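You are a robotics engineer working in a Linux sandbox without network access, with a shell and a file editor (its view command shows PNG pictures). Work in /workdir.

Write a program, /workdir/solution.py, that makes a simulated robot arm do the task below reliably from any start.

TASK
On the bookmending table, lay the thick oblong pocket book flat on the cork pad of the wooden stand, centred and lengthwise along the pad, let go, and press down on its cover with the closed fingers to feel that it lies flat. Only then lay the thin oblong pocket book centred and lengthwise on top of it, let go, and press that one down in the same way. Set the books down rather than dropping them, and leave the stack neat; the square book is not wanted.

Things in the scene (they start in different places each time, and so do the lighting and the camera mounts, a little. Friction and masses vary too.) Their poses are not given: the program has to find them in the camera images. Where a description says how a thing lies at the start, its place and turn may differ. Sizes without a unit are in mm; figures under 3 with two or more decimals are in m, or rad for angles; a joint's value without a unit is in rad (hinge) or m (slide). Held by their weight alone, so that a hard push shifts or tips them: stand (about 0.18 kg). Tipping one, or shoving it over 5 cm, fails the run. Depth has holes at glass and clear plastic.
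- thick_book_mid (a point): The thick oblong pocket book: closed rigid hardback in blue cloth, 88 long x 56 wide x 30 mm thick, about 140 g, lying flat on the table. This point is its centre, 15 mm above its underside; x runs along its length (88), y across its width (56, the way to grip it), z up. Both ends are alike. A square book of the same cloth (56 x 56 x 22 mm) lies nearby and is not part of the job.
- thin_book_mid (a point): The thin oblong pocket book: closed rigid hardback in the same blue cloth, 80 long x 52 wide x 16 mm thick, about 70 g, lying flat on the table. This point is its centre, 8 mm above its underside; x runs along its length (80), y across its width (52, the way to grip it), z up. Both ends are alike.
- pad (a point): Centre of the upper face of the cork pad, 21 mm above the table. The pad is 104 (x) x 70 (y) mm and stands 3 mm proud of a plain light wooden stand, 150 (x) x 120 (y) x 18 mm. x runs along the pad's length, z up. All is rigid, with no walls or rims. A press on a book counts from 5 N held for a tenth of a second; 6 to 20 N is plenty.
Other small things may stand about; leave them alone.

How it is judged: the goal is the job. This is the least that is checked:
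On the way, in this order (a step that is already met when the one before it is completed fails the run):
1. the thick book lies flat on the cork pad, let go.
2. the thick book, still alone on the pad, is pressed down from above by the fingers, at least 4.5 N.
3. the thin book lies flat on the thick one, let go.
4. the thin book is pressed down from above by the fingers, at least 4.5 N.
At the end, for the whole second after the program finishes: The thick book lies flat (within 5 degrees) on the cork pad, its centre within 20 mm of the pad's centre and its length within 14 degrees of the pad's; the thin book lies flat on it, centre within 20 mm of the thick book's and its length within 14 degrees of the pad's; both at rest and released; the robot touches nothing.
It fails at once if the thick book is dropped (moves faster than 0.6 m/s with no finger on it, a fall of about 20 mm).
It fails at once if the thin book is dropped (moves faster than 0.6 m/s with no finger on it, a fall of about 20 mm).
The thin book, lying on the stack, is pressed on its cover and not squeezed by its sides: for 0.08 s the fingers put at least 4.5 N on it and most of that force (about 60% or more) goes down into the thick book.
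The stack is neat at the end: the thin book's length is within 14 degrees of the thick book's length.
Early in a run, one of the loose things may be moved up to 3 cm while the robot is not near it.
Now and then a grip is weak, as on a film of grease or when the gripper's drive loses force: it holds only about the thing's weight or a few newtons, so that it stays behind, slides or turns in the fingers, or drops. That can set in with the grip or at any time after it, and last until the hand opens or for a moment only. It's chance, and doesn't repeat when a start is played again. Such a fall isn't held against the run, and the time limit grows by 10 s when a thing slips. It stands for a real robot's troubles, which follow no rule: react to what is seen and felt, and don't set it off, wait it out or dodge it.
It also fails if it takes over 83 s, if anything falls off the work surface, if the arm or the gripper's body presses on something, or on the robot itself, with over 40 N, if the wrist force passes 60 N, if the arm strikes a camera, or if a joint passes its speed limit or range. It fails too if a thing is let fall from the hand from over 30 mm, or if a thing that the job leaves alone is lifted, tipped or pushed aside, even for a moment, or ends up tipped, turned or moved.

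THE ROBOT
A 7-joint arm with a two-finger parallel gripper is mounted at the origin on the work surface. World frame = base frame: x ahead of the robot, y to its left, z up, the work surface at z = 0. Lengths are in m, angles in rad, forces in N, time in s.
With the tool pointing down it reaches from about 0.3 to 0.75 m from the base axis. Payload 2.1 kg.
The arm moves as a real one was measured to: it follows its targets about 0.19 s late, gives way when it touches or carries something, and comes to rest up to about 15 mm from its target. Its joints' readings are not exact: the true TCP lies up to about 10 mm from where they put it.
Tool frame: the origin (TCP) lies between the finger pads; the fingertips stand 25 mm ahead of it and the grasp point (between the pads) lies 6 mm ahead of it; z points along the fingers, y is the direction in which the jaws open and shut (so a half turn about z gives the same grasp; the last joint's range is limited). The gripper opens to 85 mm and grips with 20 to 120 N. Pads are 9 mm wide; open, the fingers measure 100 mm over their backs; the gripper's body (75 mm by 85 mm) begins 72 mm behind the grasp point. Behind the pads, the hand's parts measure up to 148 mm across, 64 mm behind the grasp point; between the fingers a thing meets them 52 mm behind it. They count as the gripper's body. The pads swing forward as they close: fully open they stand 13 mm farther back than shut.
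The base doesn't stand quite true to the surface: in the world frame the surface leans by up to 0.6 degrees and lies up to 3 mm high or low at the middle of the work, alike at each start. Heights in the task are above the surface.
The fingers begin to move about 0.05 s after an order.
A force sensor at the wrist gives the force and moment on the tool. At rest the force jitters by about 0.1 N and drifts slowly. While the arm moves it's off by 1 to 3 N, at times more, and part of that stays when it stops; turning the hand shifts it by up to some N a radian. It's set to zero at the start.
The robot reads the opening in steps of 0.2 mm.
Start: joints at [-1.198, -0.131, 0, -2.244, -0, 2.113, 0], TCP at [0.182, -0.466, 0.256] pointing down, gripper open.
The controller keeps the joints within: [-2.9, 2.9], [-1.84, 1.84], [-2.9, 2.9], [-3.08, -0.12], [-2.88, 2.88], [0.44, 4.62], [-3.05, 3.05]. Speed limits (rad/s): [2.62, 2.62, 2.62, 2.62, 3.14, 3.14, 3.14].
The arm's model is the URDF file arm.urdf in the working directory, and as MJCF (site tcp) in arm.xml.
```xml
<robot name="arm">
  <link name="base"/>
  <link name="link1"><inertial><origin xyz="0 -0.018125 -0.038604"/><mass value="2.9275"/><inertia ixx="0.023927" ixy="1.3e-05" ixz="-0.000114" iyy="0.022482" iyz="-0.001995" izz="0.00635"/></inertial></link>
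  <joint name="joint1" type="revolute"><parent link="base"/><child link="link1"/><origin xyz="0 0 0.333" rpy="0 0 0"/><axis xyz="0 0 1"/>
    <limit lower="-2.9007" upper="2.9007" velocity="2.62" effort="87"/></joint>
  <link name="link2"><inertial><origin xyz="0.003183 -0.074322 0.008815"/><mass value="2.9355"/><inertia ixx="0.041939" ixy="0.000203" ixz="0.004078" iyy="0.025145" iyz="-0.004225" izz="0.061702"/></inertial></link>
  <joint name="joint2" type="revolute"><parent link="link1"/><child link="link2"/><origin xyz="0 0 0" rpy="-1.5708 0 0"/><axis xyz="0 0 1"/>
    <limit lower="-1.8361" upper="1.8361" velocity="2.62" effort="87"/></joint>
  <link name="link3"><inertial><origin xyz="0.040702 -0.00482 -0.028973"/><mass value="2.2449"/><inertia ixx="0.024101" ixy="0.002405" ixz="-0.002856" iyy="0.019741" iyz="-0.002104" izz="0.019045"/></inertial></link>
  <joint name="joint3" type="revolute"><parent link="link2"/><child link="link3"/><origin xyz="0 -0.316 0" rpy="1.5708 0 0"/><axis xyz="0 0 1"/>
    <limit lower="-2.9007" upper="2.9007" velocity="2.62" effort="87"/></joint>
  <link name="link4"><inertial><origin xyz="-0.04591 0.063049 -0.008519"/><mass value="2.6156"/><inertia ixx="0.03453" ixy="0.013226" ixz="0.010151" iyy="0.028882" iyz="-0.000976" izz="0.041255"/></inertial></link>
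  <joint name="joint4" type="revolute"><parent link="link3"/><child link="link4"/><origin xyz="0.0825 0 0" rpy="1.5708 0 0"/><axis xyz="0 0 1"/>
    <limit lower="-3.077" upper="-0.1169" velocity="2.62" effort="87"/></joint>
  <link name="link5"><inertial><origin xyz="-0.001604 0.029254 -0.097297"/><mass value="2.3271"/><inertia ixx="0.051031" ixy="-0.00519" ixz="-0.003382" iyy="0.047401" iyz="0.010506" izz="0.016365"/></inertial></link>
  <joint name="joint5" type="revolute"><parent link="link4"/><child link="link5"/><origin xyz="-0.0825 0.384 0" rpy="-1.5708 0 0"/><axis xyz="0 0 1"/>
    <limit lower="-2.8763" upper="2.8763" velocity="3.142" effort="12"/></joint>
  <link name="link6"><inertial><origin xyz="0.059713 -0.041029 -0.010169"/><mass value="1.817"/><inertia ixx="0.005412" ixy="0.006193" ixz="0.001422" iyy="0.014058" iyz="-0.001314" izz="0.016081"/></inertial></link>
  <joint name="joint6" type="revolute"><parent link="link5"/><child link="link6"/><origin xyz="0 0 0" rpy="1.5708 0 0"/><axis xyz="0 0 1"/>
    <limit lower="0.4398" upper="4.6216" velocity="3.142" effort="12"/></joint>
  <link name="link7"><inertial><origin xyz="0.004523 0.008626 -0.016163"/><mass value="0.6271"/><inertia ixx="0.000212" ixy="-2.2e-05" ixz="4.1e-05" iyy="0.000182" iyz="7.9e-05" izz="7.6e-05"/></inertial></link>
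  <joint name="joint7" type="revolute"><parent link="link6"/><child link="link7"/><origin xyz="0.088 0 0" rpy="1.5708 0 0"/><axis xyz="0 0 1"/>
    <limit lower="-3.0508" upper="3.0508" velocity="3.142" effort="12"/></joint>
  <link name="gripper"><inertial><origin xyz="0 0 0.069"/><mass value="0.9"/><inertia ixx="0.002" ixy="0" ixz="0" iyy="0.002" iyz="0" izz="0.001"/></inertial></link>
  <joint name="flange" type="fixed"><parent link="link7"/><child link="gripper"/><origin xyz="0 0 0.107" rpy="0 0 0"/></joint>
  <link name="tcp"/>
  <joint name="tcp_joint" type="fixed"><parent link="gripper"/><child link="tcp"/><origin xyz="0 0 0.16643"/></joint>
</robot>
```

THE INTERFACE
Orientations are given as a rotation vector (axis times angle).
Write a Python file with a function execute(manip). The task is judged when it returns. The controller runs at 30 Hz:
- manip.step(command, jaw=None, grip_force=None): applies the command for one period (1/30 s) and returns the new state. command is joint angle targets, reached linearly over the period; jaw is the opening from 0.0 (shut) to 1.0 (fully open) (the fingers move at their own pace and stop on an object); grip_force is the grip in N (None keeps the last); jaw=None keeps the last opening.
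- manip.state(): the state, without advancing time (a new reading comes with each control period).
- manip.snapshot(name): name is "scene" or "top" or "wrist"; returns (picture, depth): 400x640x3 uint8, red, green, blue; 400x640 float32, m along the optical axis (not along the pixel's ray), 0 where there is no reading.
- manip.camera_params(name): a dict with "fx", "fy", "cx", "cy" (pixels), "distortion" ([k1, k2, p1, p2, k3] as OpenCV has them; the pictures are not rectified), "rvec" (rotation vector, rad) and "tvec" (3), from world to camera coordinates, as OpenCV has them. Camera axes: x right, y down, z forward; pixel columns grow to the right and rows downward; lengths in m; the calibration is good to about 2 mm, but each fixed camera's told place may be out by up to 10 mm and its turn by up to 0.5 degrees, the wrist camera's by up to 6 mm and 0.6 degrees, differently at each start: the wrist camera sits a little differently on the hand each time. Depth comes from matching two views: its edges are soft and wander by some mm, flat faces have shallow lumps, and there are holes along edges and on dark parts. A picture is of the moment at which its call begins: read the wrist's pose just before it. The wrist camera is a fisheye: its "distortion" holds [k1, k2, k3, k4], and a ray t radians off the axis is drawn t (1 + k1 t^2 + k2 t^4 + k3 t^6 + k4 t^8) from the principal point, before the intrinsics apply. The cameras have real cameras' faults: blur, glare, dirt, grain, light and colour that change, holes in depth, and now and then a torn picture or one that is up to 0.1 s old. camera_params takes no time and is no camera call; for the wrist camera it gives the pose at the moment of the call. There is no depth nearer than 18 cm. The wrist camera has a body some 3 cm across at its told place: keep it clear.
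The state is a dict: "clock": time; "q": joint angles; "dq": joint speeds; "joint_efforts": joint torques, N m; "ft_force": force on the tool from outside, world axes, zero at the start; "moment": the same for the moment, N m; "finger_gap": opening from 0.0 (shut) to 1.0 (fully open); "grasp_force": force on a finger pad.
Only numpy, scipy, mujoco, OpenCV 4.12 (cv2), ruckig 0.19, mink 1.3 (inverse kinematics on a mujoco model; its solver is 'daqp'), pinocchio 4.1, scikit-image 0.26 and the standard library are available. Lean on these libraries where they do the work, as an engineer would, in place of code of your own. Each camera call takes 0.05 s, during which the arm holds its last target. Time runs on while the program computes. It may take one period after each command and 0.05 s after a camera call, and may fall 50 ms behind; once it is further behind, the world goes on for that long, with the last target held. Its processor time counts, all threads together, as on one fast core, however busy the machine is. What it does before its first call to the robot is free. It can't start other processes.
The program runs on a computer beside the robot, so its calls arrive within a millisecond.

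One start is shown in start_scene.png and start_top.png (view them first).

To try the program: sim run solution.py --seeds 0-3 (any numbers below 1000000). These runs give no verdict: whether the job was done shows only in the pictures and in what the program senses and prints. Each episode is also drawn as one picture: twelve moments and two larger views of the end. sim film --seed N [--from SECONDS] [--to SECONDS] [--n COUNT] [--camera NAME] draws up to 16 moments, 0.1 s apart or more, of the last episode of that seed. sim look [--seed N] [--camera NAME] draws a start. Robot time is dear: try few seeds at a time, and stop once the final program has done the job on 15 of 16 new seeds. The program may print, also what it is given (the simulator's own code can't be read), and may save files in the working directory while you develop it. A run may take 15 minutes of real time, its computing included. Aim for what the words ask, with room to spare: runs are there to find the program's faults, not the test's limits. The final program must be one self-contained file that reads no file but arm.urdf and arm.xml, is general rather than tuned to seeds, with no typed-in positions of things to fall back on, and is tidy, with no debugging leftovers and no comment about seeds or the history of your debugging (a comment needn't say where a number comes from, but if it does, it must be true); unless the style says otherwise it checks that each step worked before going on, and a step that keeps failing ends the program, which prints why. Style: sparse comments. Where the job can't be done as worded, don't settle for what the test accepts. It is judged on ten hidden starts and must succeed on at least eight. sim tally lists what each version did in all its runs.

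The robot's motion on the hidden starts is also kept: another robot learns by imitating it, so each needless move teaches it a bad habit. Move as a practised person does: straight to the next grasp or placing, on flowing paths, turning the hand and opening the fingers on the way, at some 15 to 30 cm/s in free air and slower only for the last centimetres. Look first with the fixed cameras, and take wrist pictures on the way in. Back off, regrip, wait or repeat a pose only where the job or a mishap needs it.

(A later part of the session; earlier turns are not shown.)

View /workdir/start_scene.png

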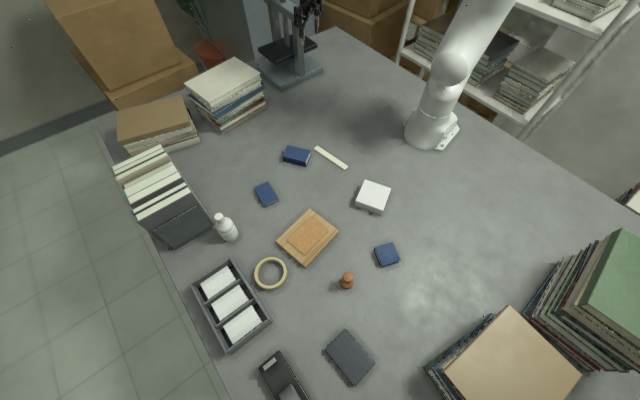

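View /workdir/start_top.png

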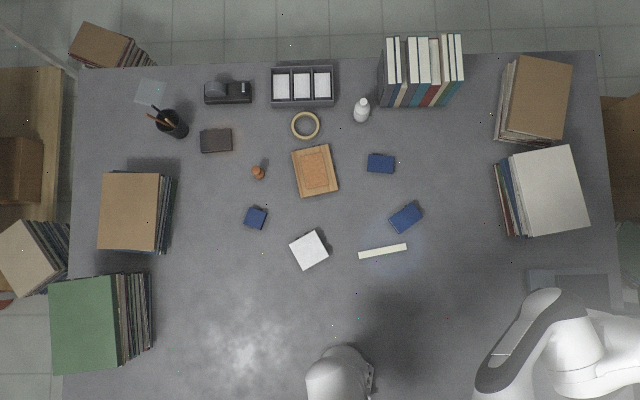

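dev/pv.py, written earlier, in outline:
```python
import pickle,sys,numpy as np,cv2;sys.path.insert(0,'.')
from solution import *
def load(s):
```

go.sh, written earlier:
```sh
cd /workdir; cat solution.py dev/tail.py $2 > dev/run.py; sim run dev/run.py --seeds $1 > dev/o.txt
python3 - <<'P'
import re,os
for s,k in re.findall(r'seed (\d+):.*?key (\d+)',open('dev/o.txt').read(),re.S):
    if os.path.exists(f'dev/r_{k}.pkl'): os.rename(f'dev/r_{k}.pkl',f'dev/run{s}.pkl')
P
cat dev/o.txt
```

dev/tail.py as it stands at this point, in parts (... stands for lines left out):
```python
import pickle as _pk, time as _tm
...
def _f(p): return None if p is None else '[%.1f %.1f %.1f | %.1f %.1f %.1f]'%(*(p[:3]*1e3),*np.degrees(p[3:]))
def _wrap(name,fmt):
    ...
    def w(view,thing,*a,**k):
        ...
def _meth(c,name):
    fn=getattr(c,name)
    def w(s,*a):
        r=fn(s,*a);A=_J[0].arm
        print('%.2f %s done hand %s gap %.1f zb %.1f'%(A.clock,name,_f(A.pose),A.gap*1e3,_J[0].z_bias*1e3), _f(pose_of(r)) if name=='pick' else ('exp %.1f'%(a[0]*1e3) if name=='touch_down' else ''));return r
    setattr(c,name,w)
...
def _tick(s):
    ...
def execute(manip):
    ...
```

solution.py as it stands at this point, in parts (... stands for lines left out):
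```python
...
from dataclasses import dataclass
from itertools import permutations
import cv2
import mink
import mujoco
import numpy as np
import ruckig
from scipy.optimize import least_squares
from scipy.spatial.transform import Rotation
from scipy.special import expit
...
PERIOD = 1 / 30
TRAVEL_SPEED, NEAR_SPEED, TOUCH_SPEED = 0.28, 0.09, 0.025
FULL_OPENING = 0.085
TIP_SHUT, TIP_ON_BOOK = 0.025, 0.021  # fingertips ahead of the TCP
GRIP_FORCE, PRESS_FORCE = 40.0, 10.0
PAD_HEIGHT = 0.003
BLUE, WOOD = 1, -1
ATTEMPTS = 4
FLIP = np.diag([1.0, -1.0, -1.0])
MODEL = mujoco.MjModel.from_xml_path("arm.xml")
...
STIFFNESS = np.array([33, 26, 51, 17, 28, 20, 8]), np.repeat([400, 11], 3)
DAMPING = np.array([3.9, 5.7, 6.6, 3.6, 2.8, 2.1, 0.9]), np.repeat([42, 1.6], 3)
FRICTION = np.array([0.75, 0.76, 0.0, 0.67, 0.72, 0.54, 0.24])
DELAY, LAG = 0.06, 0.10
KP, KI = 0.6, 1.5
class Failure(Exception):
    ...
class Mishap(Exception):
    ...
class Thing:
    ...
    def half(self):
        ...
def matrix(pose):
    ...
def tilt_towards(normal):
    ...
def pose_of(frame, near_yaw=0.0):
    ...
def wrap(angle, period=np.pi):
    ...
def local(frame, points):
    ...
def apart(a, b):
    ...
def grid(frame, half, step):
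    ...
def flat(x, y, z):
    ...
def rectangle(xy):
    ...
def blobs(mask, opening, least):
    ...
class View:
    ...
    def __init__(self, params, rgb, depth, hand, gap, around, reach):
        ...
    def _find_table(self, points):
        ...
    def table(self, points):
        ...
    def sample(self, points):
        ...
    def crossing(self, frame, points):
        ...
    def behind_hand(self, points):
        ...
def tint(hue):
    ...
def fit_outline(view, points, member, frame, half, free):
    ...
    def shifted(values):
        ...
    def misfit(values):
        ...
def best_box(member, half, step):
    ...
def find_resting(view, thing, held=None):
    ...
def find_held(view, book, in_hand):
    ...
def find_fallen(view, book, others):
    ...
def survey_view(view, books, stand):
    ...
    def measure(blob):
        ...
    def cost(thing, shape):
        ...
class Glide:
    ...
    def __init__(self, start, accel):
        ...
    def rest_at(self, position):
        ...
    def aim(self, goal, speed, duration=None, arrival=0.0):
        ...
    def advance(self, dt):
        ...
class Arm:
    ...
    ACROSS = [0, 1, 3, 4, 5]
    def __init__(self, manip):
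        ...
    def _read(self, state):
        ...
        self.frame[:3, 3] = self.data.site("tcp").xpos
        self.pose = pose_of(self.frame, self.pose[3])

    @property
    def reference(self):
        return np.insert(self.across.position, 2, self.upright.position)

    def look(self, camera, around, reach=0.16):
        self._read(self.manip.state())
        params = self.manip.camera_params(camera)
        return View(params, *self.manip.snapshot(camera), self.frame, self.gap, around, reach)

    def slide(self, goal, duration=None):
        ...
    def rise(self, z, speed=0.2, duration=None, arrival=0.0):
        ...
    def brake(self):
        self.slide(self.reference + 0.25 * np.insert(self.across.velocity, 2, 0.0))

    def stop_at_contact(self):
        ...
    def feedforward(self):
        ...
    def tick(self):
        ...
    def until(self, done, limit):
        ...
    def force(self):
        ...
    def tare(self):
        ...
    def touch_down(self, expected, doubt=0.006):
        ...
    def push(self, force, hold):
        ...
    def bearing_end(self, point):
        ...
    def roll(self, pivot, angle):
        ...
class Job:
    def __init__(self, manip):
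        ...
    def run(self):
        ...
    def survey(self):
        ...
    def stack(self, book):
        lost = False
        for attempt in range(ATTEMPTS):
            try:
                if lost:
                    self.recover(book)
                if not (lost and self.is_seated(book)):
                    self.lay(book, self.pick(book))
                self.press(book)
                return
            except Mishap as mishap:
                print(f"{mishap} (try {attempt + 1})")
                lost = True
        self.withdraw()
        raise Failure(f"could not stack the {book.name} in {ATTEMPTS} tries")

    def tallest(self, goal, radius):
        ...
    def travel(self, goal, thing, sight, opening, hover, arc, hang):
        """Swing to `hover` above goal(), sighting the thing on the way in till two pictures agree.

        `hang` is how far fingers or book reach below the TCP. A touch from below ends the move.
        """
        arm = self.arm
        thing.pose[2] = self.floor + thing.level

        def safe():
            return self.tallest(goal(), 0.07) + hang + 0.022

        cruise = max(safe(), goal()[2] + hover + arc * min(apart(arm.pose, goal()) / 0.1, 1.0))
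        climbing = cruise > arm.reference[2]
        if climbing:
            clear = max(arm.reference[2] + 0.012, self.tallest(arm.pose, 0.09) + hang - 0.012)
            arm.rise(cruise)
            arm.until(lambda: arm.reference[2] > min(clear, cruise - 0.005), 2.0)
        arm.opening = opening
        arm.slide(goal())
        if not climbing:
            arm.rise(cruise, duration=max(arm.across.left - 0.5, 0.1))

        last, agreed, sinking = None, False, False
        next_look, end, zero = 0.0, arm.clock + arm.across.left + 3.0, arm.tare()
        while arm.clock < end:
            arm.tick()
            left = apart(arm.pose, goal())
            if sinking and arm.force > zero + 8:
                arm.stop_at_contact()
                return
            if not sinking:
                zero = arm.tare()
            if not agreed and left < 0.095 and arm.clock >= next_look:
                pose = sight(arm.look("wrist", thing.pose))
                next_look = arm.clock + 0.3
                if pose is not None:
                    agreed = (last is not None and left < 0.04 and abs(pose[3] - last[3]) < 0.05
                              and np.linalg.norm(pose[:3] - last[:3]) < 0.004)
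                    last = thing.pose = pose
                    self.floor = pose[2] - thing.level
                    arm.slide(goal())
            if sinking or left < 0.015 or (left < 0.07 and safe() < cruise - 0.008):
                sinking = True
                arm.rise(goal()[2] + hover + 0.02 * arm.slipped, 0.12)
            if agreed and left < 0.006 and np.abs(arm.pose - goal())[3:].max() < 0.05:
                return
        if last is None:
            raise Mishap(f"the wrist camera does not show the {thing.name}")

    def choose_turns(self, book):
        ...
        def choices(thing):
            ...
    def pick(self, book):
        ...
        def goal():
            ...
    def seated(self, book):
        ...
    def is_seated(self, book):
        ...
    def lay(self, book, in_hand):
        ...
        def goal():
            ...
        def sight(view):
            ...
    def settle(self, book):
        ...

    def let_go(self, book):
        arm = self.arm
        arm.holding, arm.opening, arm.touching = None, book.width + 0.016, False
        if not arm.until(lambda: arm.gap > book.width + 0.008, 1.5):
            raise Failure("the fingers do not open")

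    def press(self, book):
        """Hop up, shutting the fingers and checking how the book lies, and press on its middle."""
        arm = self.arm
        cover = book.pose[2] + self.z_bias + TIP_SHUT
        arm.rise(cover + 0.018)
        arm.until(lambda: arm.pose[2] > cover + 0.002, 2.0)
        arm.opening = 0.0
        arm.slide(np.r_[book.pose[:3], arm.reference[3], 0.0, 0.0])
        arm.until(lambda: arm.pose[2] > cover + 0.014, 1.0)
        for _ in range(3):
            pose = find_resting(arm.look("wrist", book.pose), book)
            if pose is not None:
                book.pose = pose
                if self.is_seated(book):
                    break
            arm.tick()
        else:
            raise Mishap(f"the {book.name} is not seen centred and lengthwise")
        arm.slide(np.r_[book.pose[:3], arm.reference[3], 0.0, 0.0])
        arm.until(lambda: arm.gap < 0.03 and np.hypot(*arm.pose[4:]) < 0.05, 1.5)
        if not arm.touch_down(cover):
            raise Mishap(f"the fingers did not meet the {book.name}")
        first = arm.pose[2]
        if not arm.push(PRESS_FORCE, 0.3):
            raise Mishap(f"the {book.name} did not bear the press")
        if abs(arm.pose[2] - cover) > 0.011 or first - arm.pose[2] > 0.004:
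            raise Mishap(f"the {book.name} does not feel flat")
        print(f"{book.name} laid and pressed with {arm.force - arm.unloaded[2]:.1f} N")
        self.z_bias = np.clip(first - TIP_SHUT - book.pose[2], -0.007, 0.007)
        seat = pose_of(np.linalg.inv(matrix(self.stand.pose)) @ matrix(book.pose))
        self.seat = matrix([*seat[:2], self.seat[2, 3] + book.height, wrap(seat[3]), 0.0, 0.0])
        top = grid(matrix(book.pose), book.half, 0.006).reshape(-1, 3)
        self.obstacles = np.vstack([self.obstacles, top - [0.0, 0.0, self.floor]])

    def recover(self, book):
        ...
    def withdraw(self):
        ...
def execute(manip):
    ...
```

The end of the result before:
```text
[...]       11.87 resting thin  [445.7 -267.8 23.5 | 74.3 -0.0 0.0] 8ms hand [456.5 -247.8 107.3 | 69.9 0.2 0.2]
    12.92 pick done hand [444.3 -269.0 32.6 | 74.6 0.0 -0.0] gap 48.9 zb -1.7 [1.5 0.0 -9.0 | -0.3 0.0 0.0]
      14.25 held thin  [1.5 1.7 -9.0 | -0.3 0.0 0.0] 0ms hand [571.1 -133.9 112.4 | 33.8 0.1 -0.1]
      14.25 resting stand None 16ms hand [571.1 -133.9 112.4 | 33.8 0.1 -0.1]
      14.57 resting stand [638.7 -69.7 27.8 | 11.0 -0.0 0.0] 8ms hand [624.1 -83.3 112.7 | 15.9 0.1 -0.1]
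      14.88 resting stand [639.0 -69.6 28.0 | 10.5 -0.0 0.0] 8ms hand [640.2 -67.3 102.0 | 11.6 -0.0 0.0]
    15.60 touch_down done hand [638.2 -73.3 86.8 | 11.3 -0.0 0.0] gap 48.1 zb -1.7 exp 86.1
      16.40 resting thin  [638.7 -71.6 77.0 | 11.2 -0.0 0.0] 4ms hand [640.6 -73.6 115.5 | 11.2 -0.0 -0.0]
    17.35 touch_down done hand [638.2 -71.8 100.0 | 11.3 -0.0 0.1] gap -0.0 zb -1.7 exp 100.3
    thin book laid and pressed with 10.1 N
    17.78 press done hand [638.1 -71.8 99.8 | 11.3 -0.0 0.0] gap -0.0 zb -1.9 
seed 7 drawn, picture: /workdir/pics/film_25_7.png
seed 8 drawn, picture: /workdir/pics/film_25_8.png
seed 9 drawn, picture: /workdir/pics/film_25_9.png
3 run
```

```bash
cd /workdir; cat > dev/p5.py <<'E'
s=open('solution.py').read()
def rep(a,b):
    global s
    assert s.count(a)==1,(s.count(a),a);s=s.replace(a,b)
def span(a,b,new):
    global s
    i=s.index(a);j=s.index(b,i);s=s[:i]+new+s[j:]
rep("last, agreed, sinking = None, False, False","seen, agreed, sinking = [], False, False")
span('''                    agreed = (last is''','''            if sinking or left''','''                    matched = any(np.linalg.norm(pose[:3] - other[:3]) < 0.004 and abs(pose[3] - other[3]) < 0.05
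                                  for other in seen)
                    agreed = matched and left < 0.04
                    # An old picture puts the thing too far ahead along the hand's way.
                    if matched or not seen or (pose - thing.pose)[:3] @ arm.velocity[:3] <= 0:
                        thing.pose, self.floor = pose, pose[2] - thing.level
                        arm.slide(goal())
                    seen.append(pose)
''')
rep("        if last is None:\n","        if not seen:\n")
rep('''    def look(self''','''    @property
    def velocity(self):
        return np.insert(self.across.velocity, 2, self.upright.velocity)

    def look(self''')
rep("self.slide(self.reference + 0.25 * np.insert(self.across.velocity, 2, 0.0))","self.slide(self.reference + 0.3 * self.velocity)")
rep('''                if not (lost and self.is_seated(book)):
                    self.lay(book, self.pick(book))
                self.press(book)
''','''                in_place = lost and self.is_seated(book)
                if not in_place:
                    self.lay(book, self.pick(book))
                self.press(book, check=not in_place)
''')
rep("def press(self, book):","def press(self, book, check):")
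span('''        for _ in range(3):
            pose = find_resting''','''        arm.until(lambda: arm.gap < 0.03''','''        if check:
            self.check_seat(book)
            arm.slide(np.r_[book.pose[:3], arm.reference[3], 0.0, 0.0])
''')
rep('''    def press(self''','''    def check_seat(self, book):
        for _ in range(3):
            pose = find_resting(self.arm.look("wrist", book.pose), book)
            if pose is not None:
                book.pose[[0, 1, 3]] = pose[[0, 1, 3]]
                if self.is_seated(book):
                    return
            self.arm.tick()
        raise Mishap(f"the {book.name} is not seen centred and lengthwise")

    def press(self''')
open('solution.py','w').write(s)
E
python3 dev/p5.py; sed -i 's/def w(s,\*a):/def w(s,*a,**k):/; s/r=fn(s,\*a);/r=fn(s,*a,**k);/' dev/tail.py
cat > dev/inj_drop.py <<'E'

_st={}
def _FAULT(A):
    j=_J[0]
    if 'step' not in _st:
        _st['step']=A.manip;_st['until']=-1
        class M:
            def __getattr__(s,n):return getattr(_st['step'],n)
            def step(s,q,jaw,f):return _st['step'].step(q,.72 if A.clock<_st['until'] else jaw,f)
        A.manip=M()
        _st['k']=int(abs(_st['step'].camera_params('top')['tvec'][0])*1e6)
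    b=A.holding
    d={'thick book':_D[0],'thin book':_D[1]}
    if b is not None and b.name not in _st and apart(A.pose,j.stand.pose)<d[b.name]:
        _st[b.name]=1;_st['until']=A.clock+.25;print('DROP',A.clock)
E
(cat dev/inj_drop.py; echo "_D=(.115,.05)") > dev/i1.py; bash dev/go.sh 10 dev/i1.py; (cat dev/inj_drop.py; echo "_D=(.09,.075)") > dev/i1.py;  bash dev/go.sh 11 dev/i1.py
```

```text
seed 10: ran (23.83 s)
  peaks (forces smoothed over 0.04 s; joint_speed as a share of its limit): {'wrist_N': 10.36, 'joint_speed': 0.45}
  printed:
    key 1577
      1.07 resting thick [358.2 -277.1 31.0 | -9.3 -0.0 0.0] 7ms hand [294.1 -328.2 128.2 | -30.4 -0.1 -0.1]
      1.38 resting thick [361.0 -276.3 31.5 | -10.2 -0.0 0.0] 8ms hand [341.9 -273.7 109.2 | -14.2 0.1 0.2]
    2.93 pick done hand [359.9 -276.3 28.6 | -10.2 0.0 0.1] gap 53.9 zb 0.0 [1.0 0.0 2.9 | -0.0 -0.0 -0.1]
    DROP 4.1333
      4.20 held thick [1.0 -4.9 2.9 | -0.0 -0.0 -0.1] 4ms hand [434.1 -161.0 84.9 | -13.4 -0.0 0.0]
      4.20 resting stand [489.9 -106.5 20.4 | -14.7 -0.0 0.0] 8ms hand [434.1 -161.0 84.9 | -13.4 -0.0 0.0]
      4.52 resting stand [492.3 -104.1 20.9 | -14.4 -0.0 0.0] 8ms hand [475.5 -103.6 87.1 | -14.7 -0.0 -0.1]
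    the thick book slipped out of the fingers (try 1)
      5.23 fallen thick (np.True_, '[450.2 -152.8 51.2 | -15.3 6.6 -2.7]', np.float64(0.04841754170074589)) 4ms hand [487.1 -95.0 118.8 | -14.5 0.0 0.2]
    5.23 recover done hand [487.1 -95.0 118.8 | -14.5 0.0 0.2] gap 25.7 zb 0.0 
      5.32 resting thick [451.1 -153.2 51.3 | -14.3 6.6 -2.7] 4ms hand [487.1 -91.5 124.8 | -14.5 -0.0 0.1]
      5.63 resting thick [450.8 -152.9 51.3 | -14.2 6.6 -2.7] 4ms hand [476.9 -92.1 124.0 | -14.7 1.4 -0.6]
      5.95 resting thick [450.2 -154.1 50.5 | -14.5 6.6 -2.7] 8ms hand [460.4 -136.0 118.2 | -14.5 4.2 -1.7]
    7.13 pick done hand [449.3 -153.6 47.8 | -14.5 6.6 -2.6] gap 53.9 zb 0.0 [1.1 0.0 2.7 | -0.0 -0.0 -0.1]
      7.50 held thick [1.1 -5.7 2.7 | -0.0 -0.0 -0.1] 4ms hand [450.2 -153.3 54.8 | -14.4 6.6 -2.7]
      7.50 resting stand [490.2 -104.7 21.8 | -14.4 -0.0 0.0] 11ms hand [450.2 -153.3 54.8 | -14.4 6.6 -2.7]
      7.82 held thick [1.1 -5.6 2.7 | -0.0 -0.0 -0.1] 3ms hand [457.0 -148.4 74.0 | -14.4 5.5 -2.2]
      7.82 resting stand [491.5 -105.1 20.1 | -14.2 -0.0 0.0] 10ms hand [457.0 -148.4 74.0 | -14.4 5.5 -2.2]
      8.13 resting stand [493.6 -100.6 20.1 | -14.9 -0.0 0.0] 12ms hand [477.9 -111.6 77.8 | -14.3 2.2 -1.3]
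      8.45 resting stand [492.1 -103.6 20.9 | -14.2 -0.0 0.0] 12ms hand [491.8 -97.8 73.5 | -14.1 0.1 0.2]
    9.03 touch_down done hand [493.0 -98.2 52.9 | -14.2 0.0 0.3] gap 53.5 zb 0.0 exp 51.2
      9.87 resting thick [491.2 -104.1 54.0 | -17.0 -0.0 0.0] 4ms hand [493.0 -98.2 94.3 | -14.2 0.0 0.3]
    10.75 touch_down done hand [490.7 -105.2 81.8 | -14.3 -0.0 0.0] gap -0.0 zb 0.0 exp 78.9
    thick book laid and pressed with 9.1 N
    11.12 press done hand [490.8 -105.3 81.8 | -14.3 -0.0 -0.0] gap -0.0 zb 2.9 
      12.38 resting thin  [624.1 -296.5 21.7 | 38.1 -0.0 0.0] 4ms hand [577.3 -223.5 102.6 | 16.6 -0.0 0.0]
      12.70 resting thin  [628.9 -300.0 20.3 | 38.4 -0.0 0.0] 8ms hand [619.8 -278.6 102.4 | 32.9 -0.0 0.1]
      13.02 resting thin  [625.9 -294.9 20.9 | 36.6 -0.0 0.0] 8ms hand [625.6 -298.0 78.3 | 38.2 0.0 0.1]
    14.07 pick done hand [626.6 -294.2 31.8 | 36.7 -0.0 0.1] gap 49.1 zb 2.9 [-0.9 0.0 -10.9 | -0.2 -0.0 -0.0]
      15.27 held thin  [-0.9 -4.3 -10.9 | -0.2 -0.0 -0.0] 3ms hand [546.0 -182.5 111.0 | 5.1 0.0 0.2]
      15.27 resting stand [495.3 -105.6 20.1 | -14.4 -0.0 0.0] 9ms hand [546.0 -182.5 111.0 | 5.1 0.0 0.2]
    DROP 15.45
      15.58 resting stand [493.6 -105.2 20.8 | -14.4 -0.0 0.0] 12ms hand [505.9 -122.0 111.8 | -12.5 0.1 0.2]
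    the thin book slipped out of the fingers (try 1)
      16.47 fallen thin  (np.True_, '[498.7 -123.0 70.4 | -15.9 -0.0 0.0]', np.float64(0.06714624829785376)) 4ms hand [492.2 -104.0 118.9 | -17.4 0.1 0.1]
    16.47 recover done hand [492.2 -104.0 118.9 | -17.4 0.1 0.1] gap 74.1 zb 2.9 
      16.55 resting thin  [498.8 -123.2 70.4 | -16.1 -0.0 0.0] 4ms hand [492.9 -104.2 124.8 | -17.4 0.1 0.1]
      16.87 resting thin  [499.4 -122.9 70.4 | -16.4 -0.0 0.0] 8ms hand [494.1 -110.8 124.8 | -16.7 0.0 0.0]
    17.95 pick done hand [498.1 -123.5 81.9 | -16.5 0.0 0.0] gap 49.1 zb 2.9 [1.0 0.0 -11.5 | 0.1 -0.0 -0.0]
      18.32 resting stand [493.1 -104.4 20.8 | -14.0 -0.0 0.0] 9ms hand [498.6 -123.4 88.3 | -16.5 0.0 0.0]
      18.63 resting stand [493.3 -104.3 20.9 | -13.6 -0.0 0.0] 12ms hand [499.4 -117.1 103.5 | -16.4 -0.0 -0.2]
    19.52 touch_down done hand [491.6 -103.4 82.1 | -16.3 0.0 -0.0] gap 48.5 zb 2.9 exp 81.5
      20.32 resting thin  [490.4 -106.7 70.0 | -15.0 -0.0 0.0] 8ms hand [492.9 -103.5 112.8 | -16.3 0.0 0.0]
    21.27 touch_down done hand [489.7 -107.1 97.8 | -16.4 0.0 0.0] gap -0.0 zb 2.9 exp 97.8
    thin book laid and pressed with 9.7 N
    21.77 press done hand [489.7 -107.0 97.6 | -16.4 0.0 0.0] gap -0.0 zb 2.9 
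seed 10 drawn, picture: /workdir/pics/film_26_10.png
1 run
seed 11: ran (26.73 s)
  peaks (forces smoothed over 0.04 s; joint_speed as a share of its limit): {'wrist_N': 9.88, 'joint_speed': 0.23}
  printed:
    key 37129
      1.33 resting thick None 4ms hand [408.6 -398.1 112.4 | -45.9 0.1 0.1]
      1.65 resting thick [505.8 -385.1 34.1 | -34.1 -0.0 0.0] 4ms hand [476.8 -379.2 107.7 | -38.8 0.0 0.1]
      1.97 resting thick [506.6 -384.8 34.2 | -34.1 -0.0 0.0] 7ms hand [499.7 -376.9 86.0 | -36.1 0.1 0.1]
    3.15 pick done hand [506.4 -384.4 31.2 | -34.1 0.0 0.1] gap 53.7 zb 0.0 [0.4 0.0 3.0 | -0.0 0.0 -0.1]
      5.18 held thick [0.4 0.8 3.0 | -0.0 0.0 -0.1] 0ms hand [504.0 -45.9 86.4 | -23.6 0.0 0.2]
      5.18 resting stand [520.6 39.5 22.5 | -18.9 -0.0 0.0] 12ms hand [504.0 -45.9 86.4 | -23.6 0.0 0.2]
    DROP 5.1833
      5.50 resting stand [521.0 41.1 22.6 | -19.4 -0.0 0.0] 11ms hand [507.6 23.1 89.0 | -21.7 0.0 -0.2]
    the thick book slipped out of the fingers (try 1)
      6.45 fallen thick (np.False_, '[493.0 -0.0 53.1 | -21.6 7.0 -3.6]', np.float64(0.049451040113)) 4ms hand [519.3 45.1 132.3 | -19.5 0.0 -0.2]
      7.23 fallen thick (np.True_, '[500.6 -3.3 53.5 | -23.1 6.8 -3.5]', np.float64(0.049464584039092256)) 4ms hand [497.8 8.5 129.8 | -19.5 -0.0 0.1]
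    7.23 recover done hand [497.8 8.5 129.8 | -19.5 -0.0 0.1] gap 78.0 zb 0.0 
      7.32 resting thick [500.4 -4.1 53.5 | -22.1 6.8 -3.5] 8ms hand [495.0 2.3 129.7 | -19.5 -0.0 0.1]
      7.63 resting thick [500.1 -4.6 53.6 | -21.5 6.8 -3.5] 4ms hand [496.0 -2.1 121.0 | -20.7 1.7 -1.5]
    8.92 pick done hand [498.6 -4.9 50.4 | -21.5 6.7 -3.4] gap 53.7 zb 0.0 [1.3 0.0 3.0 | -0.1 0.1 -0.1]
      9.28 held thick [1.3 1.3 3.0 | -0.1 0.1 -0.1] 4ms hand [499.6 -3.8 57.8 | -21.4 6.8 -3.5]
      9.28 resting stand [520.8 41.1 22.8 | -19.3 -0.0 0.0] 7ms hand [499.6 -3.8 57.8 | -21.4 6.8 -3.5]
      9.60 held thick [1.3 1.3 3.0 | -0.1 0.1 -0.1] 0ms hand [505.0 1.5 77.5 | -20.7 5.6 -2.6]
      9.60 resting stand [521.0 41.3 22.8 | -19.3 -0.0 0.0] 12ms hand [505.0 1.5 77.5 | -20.7 5.6 -2.6]
      9.92 resting stand [521.0 41.8 22.5 | -19.5 -0.0 0.0] 12ms hand [514.2 32.3 80.7 | -19.8 1.1 -0.8]
    10.70 touch_down done hand [519.4 42.0 53.3 | -19.4 -0.2 0.2] gap 53.5 zb 0.0 exp 52.5
      11.53 resting thick [521.5 43.0 55.4 | -18.7 -0.0 0.0] 7ms hand [519.8 42.0 95.7 | -19.4 -0.2 0.2]
    12.45 touch_down done hand [520.9 42.6 82.6 | -19.5 -0.0 0.1] gap -0.0 zb 0.0 exp 80.5
    thick book laid and pressed with 9.5 N
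    12.88 press done hand [520.6 42.5 82.4 | -19.4 -0.0 0.1] gap -0.0 zb 2.1 
      14.75 resting thin  [337.6 403.6 20.9 | 47.6 -0.0 0.0] 4ms hand [363.8 311.5 105.9 | 32.9 0.2 -0.3]
      15.07 resting thin  [337.4 404.6 20.6 | 46.6 -0.0 0.0] 8ms hand [331.7 376.5 102.7 | 44.8 0.0 -0.0]
    16.45 pick done hand [337.1 404.7 30.8 | 46.6 -0.1 0.0] gap 49.1 zb 2.1 [0.2 0.0 -10.2 | -0.0 0.1 -0.1]
      18.32 held thin  [0.2 0.8 -10.2 | -0.0 0.1 -0.1] 4ms hand [480.7 119.5 113.9 | -4.7 0.0 -0.1]
      18.32 resting stand [519.7 46.5 22.1 | -18.6 -0.0 0.0] 8ms hand [480.7 119.5 113.9 | -4.7 0.0 -0.1]
    DROP 18.4
      18.63 resting stand [522.0 42.6 22.5 | -19.7 -0.0 0.0] 11ms hand [511.9 58.3 113.6 | -15.2 -0.0 0.0]
    the thin book slipped out of the fingers (try 1)
      18.92 fallen thin  (np.True_, '[508.0 73.0 71.6 | -13.2 -0.0 0.0]', np.float64(0.06713419887103166)) 4ms hand [518.4 42.5 119.8 | -16.9 -0.0 0.1]
    18.92 recover done hand [518.4 42.5 119.8 | -16.9 -0.0 0.1] gap 35.5 zb 2.1 
      19.23 resting thin  [508.0 71.2 71.6 | -14.2 -0.0 0.0] 4ms hand [520.2 45.8 122.6 | -17.7 -0.0 0.0]
      19.55 resting thin  [507.8 72.1 71.6 | -13.5 -0.0 0.0] 8ms hand [517.7 50.2 126.5 | -16.6 -0.0 0.2]
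    20.73 pick done hand [506.3 73.4 81.6 | -13.4 -0.0 0.1] gap 49.3 zb 2.1 [1.8 0.0 -10.0 | -0.0 0.1 -0.1]
      21.10 resting stand [521.7 43.3 22.3 | -19.7 -0.0 0.0] 8ms hand [507.1 73.2 89.1 | -13.4 -0.0 0.0]
      21.42 resting stand [523.7 37.7 23.7 | -20.4 -0.0 0.0] 8ms hand [513.8 63.5 103.5 | -15.0 -0.0 -0.0]
      21.73 resting stand [522.7 42.3 22.5 | -19.0 -0.0 0.0] 12ms hand [518.7 44.6 103.1 | -18.6 -0.0 0.1]
    22.48 touch_down done hand [521.7 43.2 82.0 | -18.2 -0.1 0.2] gap 48.7 zb 2.1 exp 81.5
      23.28 resting thin  [523.1 43.7 71.4 | -17.3 -0.0 0.0] 4ms hand [523.3 42.8 113.3 | -18.3 -0.0 0.2]
    24.23 touch_down done hand [522.5 42.9 98.6 | -18.2 -0.0 0.0] gap -0.0 zb 2.1 exp 98.6
    thin book laid and pressed with 9.5 N
    24.67 press done hand [522.3 42.9 98.5 | -18.2 -0.0 0.0] gap -0.0 zb 2.1 
seed 11 drawn, picture: /workdir/pics/film_27_11.png
1 run
```

```bash
cd /workdir; cat > dev/n.py <<'E'
import sys;sys.path.insert(0,'dev')
from pv import *
import solution as so
ims=[];fo=so.fit_outline;last={}
def spy(view,points,member,frame,half,free): last.update(m=member,p=points,f=frame);return fo(view,points,member,frame,half,free)
so.fit_outline=spy
for s in sys.argv[1:]:
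  for n,v,t,a in load(s):
    if n=='find_resting':
      last.clear()
      if so.find_resting(v,t,*a) is None:
        im=cv2.resize(v.rgb[60:330,185:455,::-1],(300,300));cv2.putText(im,f'{s} {t.name}',(5,15),0,.5,(0,255,255))
        if not last: print(s,'no plane');B=im*0
        else:
          m=last['m'];B=np.dstack([np.nan_to_num(m,nan=.3)*255]*3).astype(np.uint8);B[np.isnan(m)]=(90,40,0)
          e=(np.abs(v.crossing(last['f'],last['p']))-t.half).max(-1);B[np.abs(e)<.001]=(0,0,255);B=cv2.resize(B,(300,300),interpolation=0)
        ims.append(np.vstack([im,B]))
print(len(ims))
while len(ims)%6:ims.append(ims[0]*0)
cv2.imwrite('dev/d.png',np.vstack([np.hstack(ims[i:i+6]) for i in range(0,len(ims),6)]))
E
python3 dev/n.py 0 1 2 3 4 5 6 7 8 9 10 11; sed -n '/^class Job/,$p' solution.py
```

View /workdir/dev/d.png

```text
class Job:
    def __init__(self, manip):
        self.arm = Arm(manip)
        self.thick = Thing("thick book", 0.088, 0.056, 0.030, BLUE)
        self.thin = Thing("thin book", 0.080, 0.052, 0.016, BLUE)
        self.square = Thing("square book", 0.056, 0.056, 0.022, BLUE)
        self.stand = Thing("stand", 0.150, 0.120, 0.018, WOOD)
        self.books = [self.thick, self.thin, self.square]
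        self.obstacles = None
        self.seat = flat(0.0, 0.0, PAD_HEIGHT)  # where the next book goes, in the stand's frame
        self.floor = 0.0  # the table's height as the wrist camera last saw it
        self.z_bias = 0.0  # height as felt, less height as the wrist camera sees it

    def run(self):
        self.survey()
        for book in (self.thick, self.thin):
            self.stack(book)
        self.withdraw()

    def survey(self):
        things = self.books + [self.stand]
        for _ in range(ATTEMPTS):
            views = [self.arm.look(camera, (0.48, 0.0), 0.3) for camera in ("top", "scene")]
            results = [survey_view(v, self.books, self.stand) for v in views if v.plane is not None]
            sightings = [[found[t.name] for found, _ in results if t.name in found and found[t.name][0] < 14]
                         for t in things]
            if not all(sightings):
                continue
            for thing, seen in zip(things, sightings):
                _, (best, yaw, *_) = min(seen, key=lambda f: f[0])
                centre = np.mean([shape[0] for _, shape in seen if apart(shape[0], best) < 0.04], axis=0)
                thing.pose, thing.level = np.r_[centre, thing.height, yaw, 0, 0], thing.height
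            if all(apart(a.pose, b.pose) > 0.04 for a, b in permutations(things, 2)):
                self.obstacles = np.vstack([obstacles for _, obstacles in results])
                return
        raise Failure("the fixed cameras do not show the three books and the stand")

    def stack(self, book):
        lost = False
        for attempt in range(ATTEMPTS):
            try:
                if lost:
                    self.recover(book)
                in_place = lost and self.is_seated(book)
                if not in_place:
                    self.lay(book, self.pick(book))
                self.press(book, check=not in_place)
                return
            except Mishap as mishap:
                print(f"{mishap} (try {attempt + 1})")
                lost = True
        self.withdraw()
        raise Failure(f"could not stack the {book.name} in {ATTEMPTS} tries")

    def tallest(self, goal, radius):
        """Height of the tallest thing beside the last part of the way to the goal."""
        way = self.arm.pose[:2] - goal[:2]
        length = np.linalg.norm(way) + 1e-9
        offset = self.obstacles[:, :2] - goal[:2]
        along = np.clip(offset @ way / length, 0, min(length, 0.35))
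        beside = np.linalg.norm(offset - along[:, None] * way / length, axis=1) < radius
        heights = np.sort(self.obstacles[beside, 2])
        return self.floor + (min(heights[-4], 0.14) if len(heights) >= 4 else 0.0)

    def travel(self, goal, thing, sight, opening, hover, arc, hang):
        """Swing to `hover` above goal(), sighting the thing on the way in till two pictures agree.

        `hang` is how far fingers or book reach below the TCP. A touch from below ends the move.
        """
        arm = self.arm
        thing.pose[2] = self.floor + thing.level

        def safe():
            return self.tallest(goal(), 0.07) + hang + 0.022

        cruise = max(safe(), goal()[2] + hover + arc * min(apart(arm.pose, goal()) / 0.1, 1.0))
        climbing = cruise > arm.reference[2]
        if climbing:
            clear = max(arm.reference[2] + 0.012, self.tallest(arm.pose, 0.09) + hang - 0.012)
            arm.rise(cruise)
            arm.until(lambda: arm.reference[2] > min(clear, cruise - 0.005), 2.0)
        arm.opening = opening
        arm.slide(goal())
        if not climbing:
            arm.rise(cruise, duration=max(arm.across.left - 0.5, 0.1))

        seen, agreed, sinking = [], False, False
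        next_look, end, zero = 0.0, arm.clock + arm.across.left + 3.0, arm.tare()
        while arm.clock < end:
            arm.tick()
            left = apart(arm.pose, goal())
            if sinking and arm.force > zero + 8:
                arm.stop_at_contact()
                return
            if not sinking:
                zero = arm.tare()
            if not agreed and left < 0.095 and arm.clock >= next_look:
                pose = sight(arm.look("wrist", thing.pose))
                next_look = arm.clock + 0.3
                if pose is not None:
                    matched = any(np.linalg.norm(pose[:3] - other[:3]) < 0.004 and abs(pose[3] - other[3]) < 0.05
                                  for other in seen)
                    agreed = matched and left < 0.04
                    # An old picture puts the thing too far ahead along the hand's way.
                    if matched or not seen or (pose - thing.pose)[:3] @ arm.velocity[:3] <= 0:
                        thing.pose, self.floor = pose, pose[2] - thing.level
                        arm.slide(goal())
                    seen.append(pose)
            if sinking or left < 0.015 or (left < 0.07 and safe() < cruise - 0.008):
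                sinking = True
                arm.rise(goal()[2] + hover + 0.02 * arm.slipped, 0.12)
            if agreed and left < 0.006 and np.abs(arm.pose - goal())[3:].max() < 0.05:
                return
        if not seen:
            raise Mishap(f"the wrist camera does not show the {thing.name}")

    def choose_turns(self, book):
        """Of the two alike ends of the book and of the stand, take those that need the least turning."""
        def choices(thing):
            bearing = np.arctan2(thing.pose[1], thing.pose[0])
            turns = bearing + wrap(thing.pose[3] - bearing) + np.pi * np.array([-1, 0, 1])
            return [yaw for yaw in turns if abs(yaw - bearing) < 2.5]

        now = self.arm.pose[3]
        book.pose[3], yaw = min(((a, b) for a in choices(book) for b in choices(self.stand)),
                                key=lambda t: abs(t[0] - now) + abs(t[1] - t[0]))
        if abs(yaw - self.stand.pose[3]) > np.pi / 2:
            self.seat[:2, 3] *= -1
        self.stand.pose[3] = yaw

    def pick(self, book):
        """Grip the book across its middle; gives its frame in the hand's."""
        arm = self.arm
        arm.slipped = False
        self.choose_turns(book)
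        depth = book.height - (0.008 if book is self.thick else 0.005)

        def goal():
            lift = TIP_ON_BOOK - depth + self.z_bias
            return pose_of(matrix(book.pose) @ flat(0.0, 0.0, lift), book.pose[3])

        self.travel(goal, book, lambda view: find_resting(view, book), opening=book.width + 0.022,
                    hover=depth + 0.025, arc=0.035, hang=TIP_SHUT)
        if not arm.touching:
            zero = arm.tare()
            arm.rise(goal()[2], NEAR_SPEED + 0.02)
            arm.until(lambda: arm.pose[2] < goal()[2] + 0.003 or arm.force > zero + 7, 2.0)
            if arm.force > zero + 7:
                arm.stop_at_contact()
        if arm.pose[2] > goal()[2] + 0.008:
            raise Mishap(f"the fingers did not get down beside the {book.name}")
        arm.opening = 0.0
        if not arm.until(lambda: abs(arm.gap - book.width) < 0.006
                         and arm.state["grasp_force"] > 0.75 * GRIP_FORCE, 0.7):
            raise Mishap(f"no firm grip on the {book.name}")
        arm.holding = book
        in_hand = np.linalg.inv(arm.frame) @ matrix(book.pose)
        in_hand[1, 3] = 0.0
        return in_hand

    def seated(self, book):
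        return matrix(self.stand.pose) @ self.seat @ flat(0.0, 0.0, book.height)

    def is_seated(self, book):
        off = pose_of(np.linalg.inv(self.seated(book)) @ matrix(book.pose))
        return (np.hypot(*off[:2]) < 0.008 and abs(off[2]) < 0.006 and abs(wrap(off[3])) < 0.1
                and np.hypot(*off[4:]) < 0.06)

    def lay(self, book, in_hand):
        """Carry the book over, set it down and let go."""
        arm = self.arm

        def goal():
            return pose_of(self.seated(book) @ np.linalg.inv(in_hand), self.stand.pose[3])

        def sight(view):
            nonlocal in_hand
            if apart(arm.pose, goal()) > 0.04:
                in_hand = find_held(view, book, in_hand)
            return find_resting(view, self.stand, (book, in_hand))

        try:
            self.travel(goal, self.stand, sight, opening=0.0, hover=0.018, arc=0.012,
                        hang=book.height - in_hand[2, 3])
            if not (arm.touching or arm.touch_down(goal()[2], 0.022 if arm.slipped else 0.006)):
                raise Mishap(f"the {book.name} met nothing on the way down")
            if arm.pose[2] > goal()[2] + 0.007:
                self.settle(book)
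        finally:
            book.pose = pose_of(arm.frame @ in_hand, goal()[3])
        self.let_go(book)
        book.pose[2], book.pose[4:] = self.seated(book)[2, 3], 0.0
        book.level = self.stand.height + self.seat[2, 3] + book.height

    def settle(self, book):
        """The book has slid or swung in the fingers: roll it down about the end that bears."""
        print(f"the {book.name} has shifted in the fingers: settling it before letting go")
        arm = self.arm
        under = arm.frame.copy()
        under[2, 3] = self.seated(book)[2, 3] - book.height + self.z_bias
        arm.push(7.0, 0.15)
        end = arm.bearing_end(under[:3, 3])
        arm.roll(under @ flat(end * 0.33 * book.length, 0.0, 0.0), -end * 0.7)

    def let_go(self, book):
        arm = self.arm
        arm.holding, arm.opening, arm.touching = None, book.width + 0.016, False
        if not arm.until(lambda: arm.gap > book.width + 0.008, 1.5):
            raise Failure("the fingers do not open")

    def check_seat(self, book):
        for _ in range(3):
            pose = find_resting(self.arm.look("wrist", book.pose), book)
            if pose is not None:
                book.pose[[0, 1, 3]] = pose[[0, 1, 3]]
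                if self.is_seated(book):
                    return
            self.arm.tick()
        raise Mishap(f"the {book.name} is not seen centred and lengthwise")

    def press(self, book, check):
        """Hop up, shutting the fingers and checking how the book lies, and press on its middle."""
        arm = self.arm
        cover = book.pose[2] + self.z_bias + TIP_SHUT
        arm.rise(cover + 0.018)
        arm.until(lambda: arm.pose[2] > cover + 0.002, 2.0)
        arm.opening = 0.0
        arm.slide(np.r_[book.pose[:3], arm.reference[3], 0.0, 0.0])
        arm.until(lambda: arm.pose[2] > cover + 0.014, 1.0)
        if check:
            self.check_seat(book)
            arm.slide(np.r_[book.pose[:3], arm.reference[3], 0.0, 0.0])
        arm.until(lambda: arm.gap < 0.03 and np.hypot(*arm.pose[4:]) < 0.05, 1.5)
        if not arm.touch_down(cover):
            raise Mishap(f"the fingers did not meet the {book.name}")
        first = arm.pose[2]
        if not arm.push(PRESS_FORCE, 0.3):
            raise Mishap(f"the {book.name} did not bear the press")
        if abs(arm.pose[2] - cover) > 0.011 or first - arm.pose[2] > 0.004:
            raise Mishap(f"the {book.name} does not feel flat")
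        print(f"{book.name} laid and pressed with {arm.force - arm.unloaded[2]:.1f} N")
        self.z_bias = np.clip(first - TIP_SHUT - book.pose[2], -0.007, 0.007)
        seat = pose_of(np.linalg.inv(matrix(self.stand.pose)) @ matrix(book.pose))
        self.seat = matrix([*seat[:2], self.seat[2, 3] + book.height, wrap(seat[3]), 0.0, 0.0])
        top = grid(matrix(book.pose), book.half, 0.006).reshape(-1, 3)
        self.obstacles = np.vstack([self.obstacles, top - [0.0, 0.0, self.floor]])

    def recover(self, book):
        """Open the hand, rise and find how the book lies now."""
        arm = self.arm
        arm.brake()
        if arm.holding is not None:
            if not arm.touch_down(self.floor + TIP_ON_BOOK, doubt=0.07):
                raise Failure(f"nothing to set the {book.name} down on")
        if arm.gap > book.width - 0.012:
            self.let_go(book)
        others = [other for other in self.books if other is not book]
        height = max(arm.pose[2], self.floor + 0.125)
        arm.rise(height)
        arm.until(lambda: arm.pose[2] > height - 0.03, 2.0)
        arm.opening = book.width + 0.022
        for _ in range(ATTEMPTS):
            arm.slide(np.r_[book.pose[:3], arm.reference[3], 0.0, 0.0])
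            arm.until(lambda: apart(arm.pose, book.pose) < 0.01 and arm.pose[2] > height - 0.01, 3.0)
            for camera in ("wrist", "top", "scene"):
                found = find_fallen(arm.look(camera, book.pose, 0.2), book, others)
                if found is not None:
                    whole, book.pose, book.level = found
                    if whole and camera == "wrist":
                        return
                    break
            arm.tick()
        raise Failure(f"the {book.name} is not to be seen lying on a cover")

    def withdraw(self):
        arm = self.arm
        height = arm.pose[2] + 0.06
        arm.rise(height)
        arm.until(lambda: arm.pose[2] > height - 0.005, 2.0)


def execute(manip):
    try:
        Job(manip).run()
    except Failure as failure:
        print(f"stopped: {failure}")
Traceback (most recent call last):
  File "/workdir/dev/n.py", line 8, in <module>
    for n,v,t,a in load(s):
                   ~~~~^^^
  File "/workdir/dev/pv.py", line 6, in load
    V=View.__new__(View);V.__dict__.update(v);o.append((n,V,Thing(**t),[(Thing(**x[0]),x[1]) if isinstance(x,tuple) else x for x in a]))
                                                            ~~~~~^^^^^
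TypeError: Thing.__init__() got an unexpected keyword argument 'done'
```

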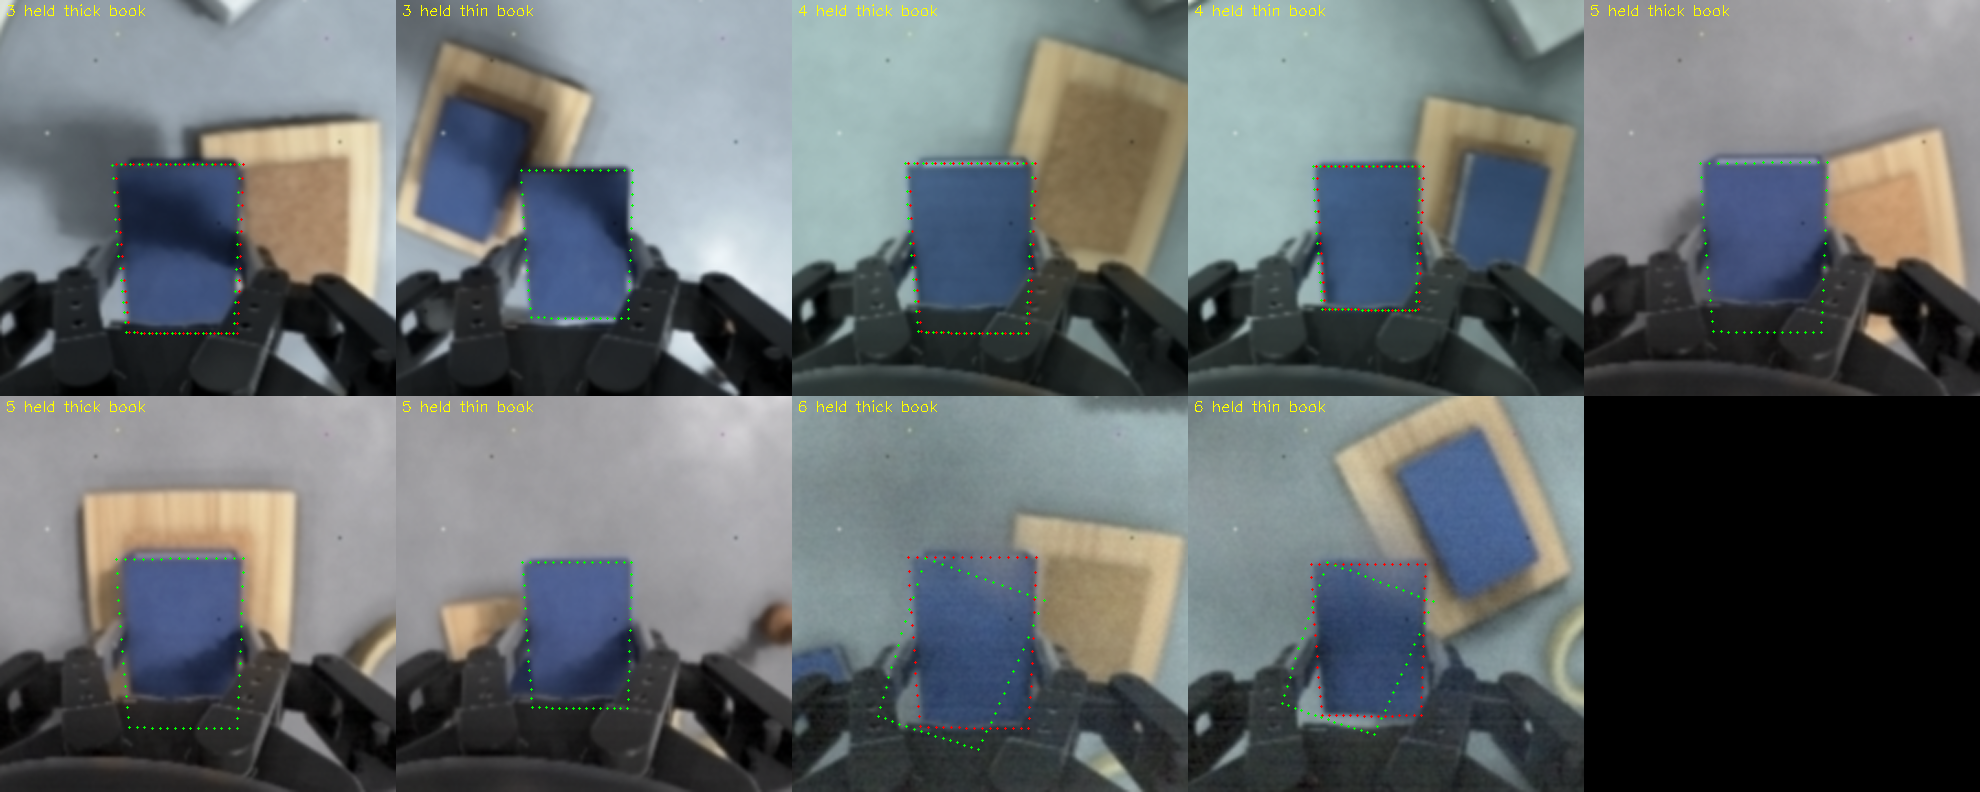

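```bash
cd /workdir; sed -i "s/Thing(\*\*t)/mk(t)/; s/Thing(\*\*x\[0\])/mk(x[0])/; s/^def load/mk=lambda d:Thing(**{k:v for k,v in d.items() if k!='done'})\ndef load/" dev/pv.py; python3 dev/n.py 0 1 2 3 4 5 6 7 8 9 10 11
```

View /workdir/dev/d.png

```text
8
```

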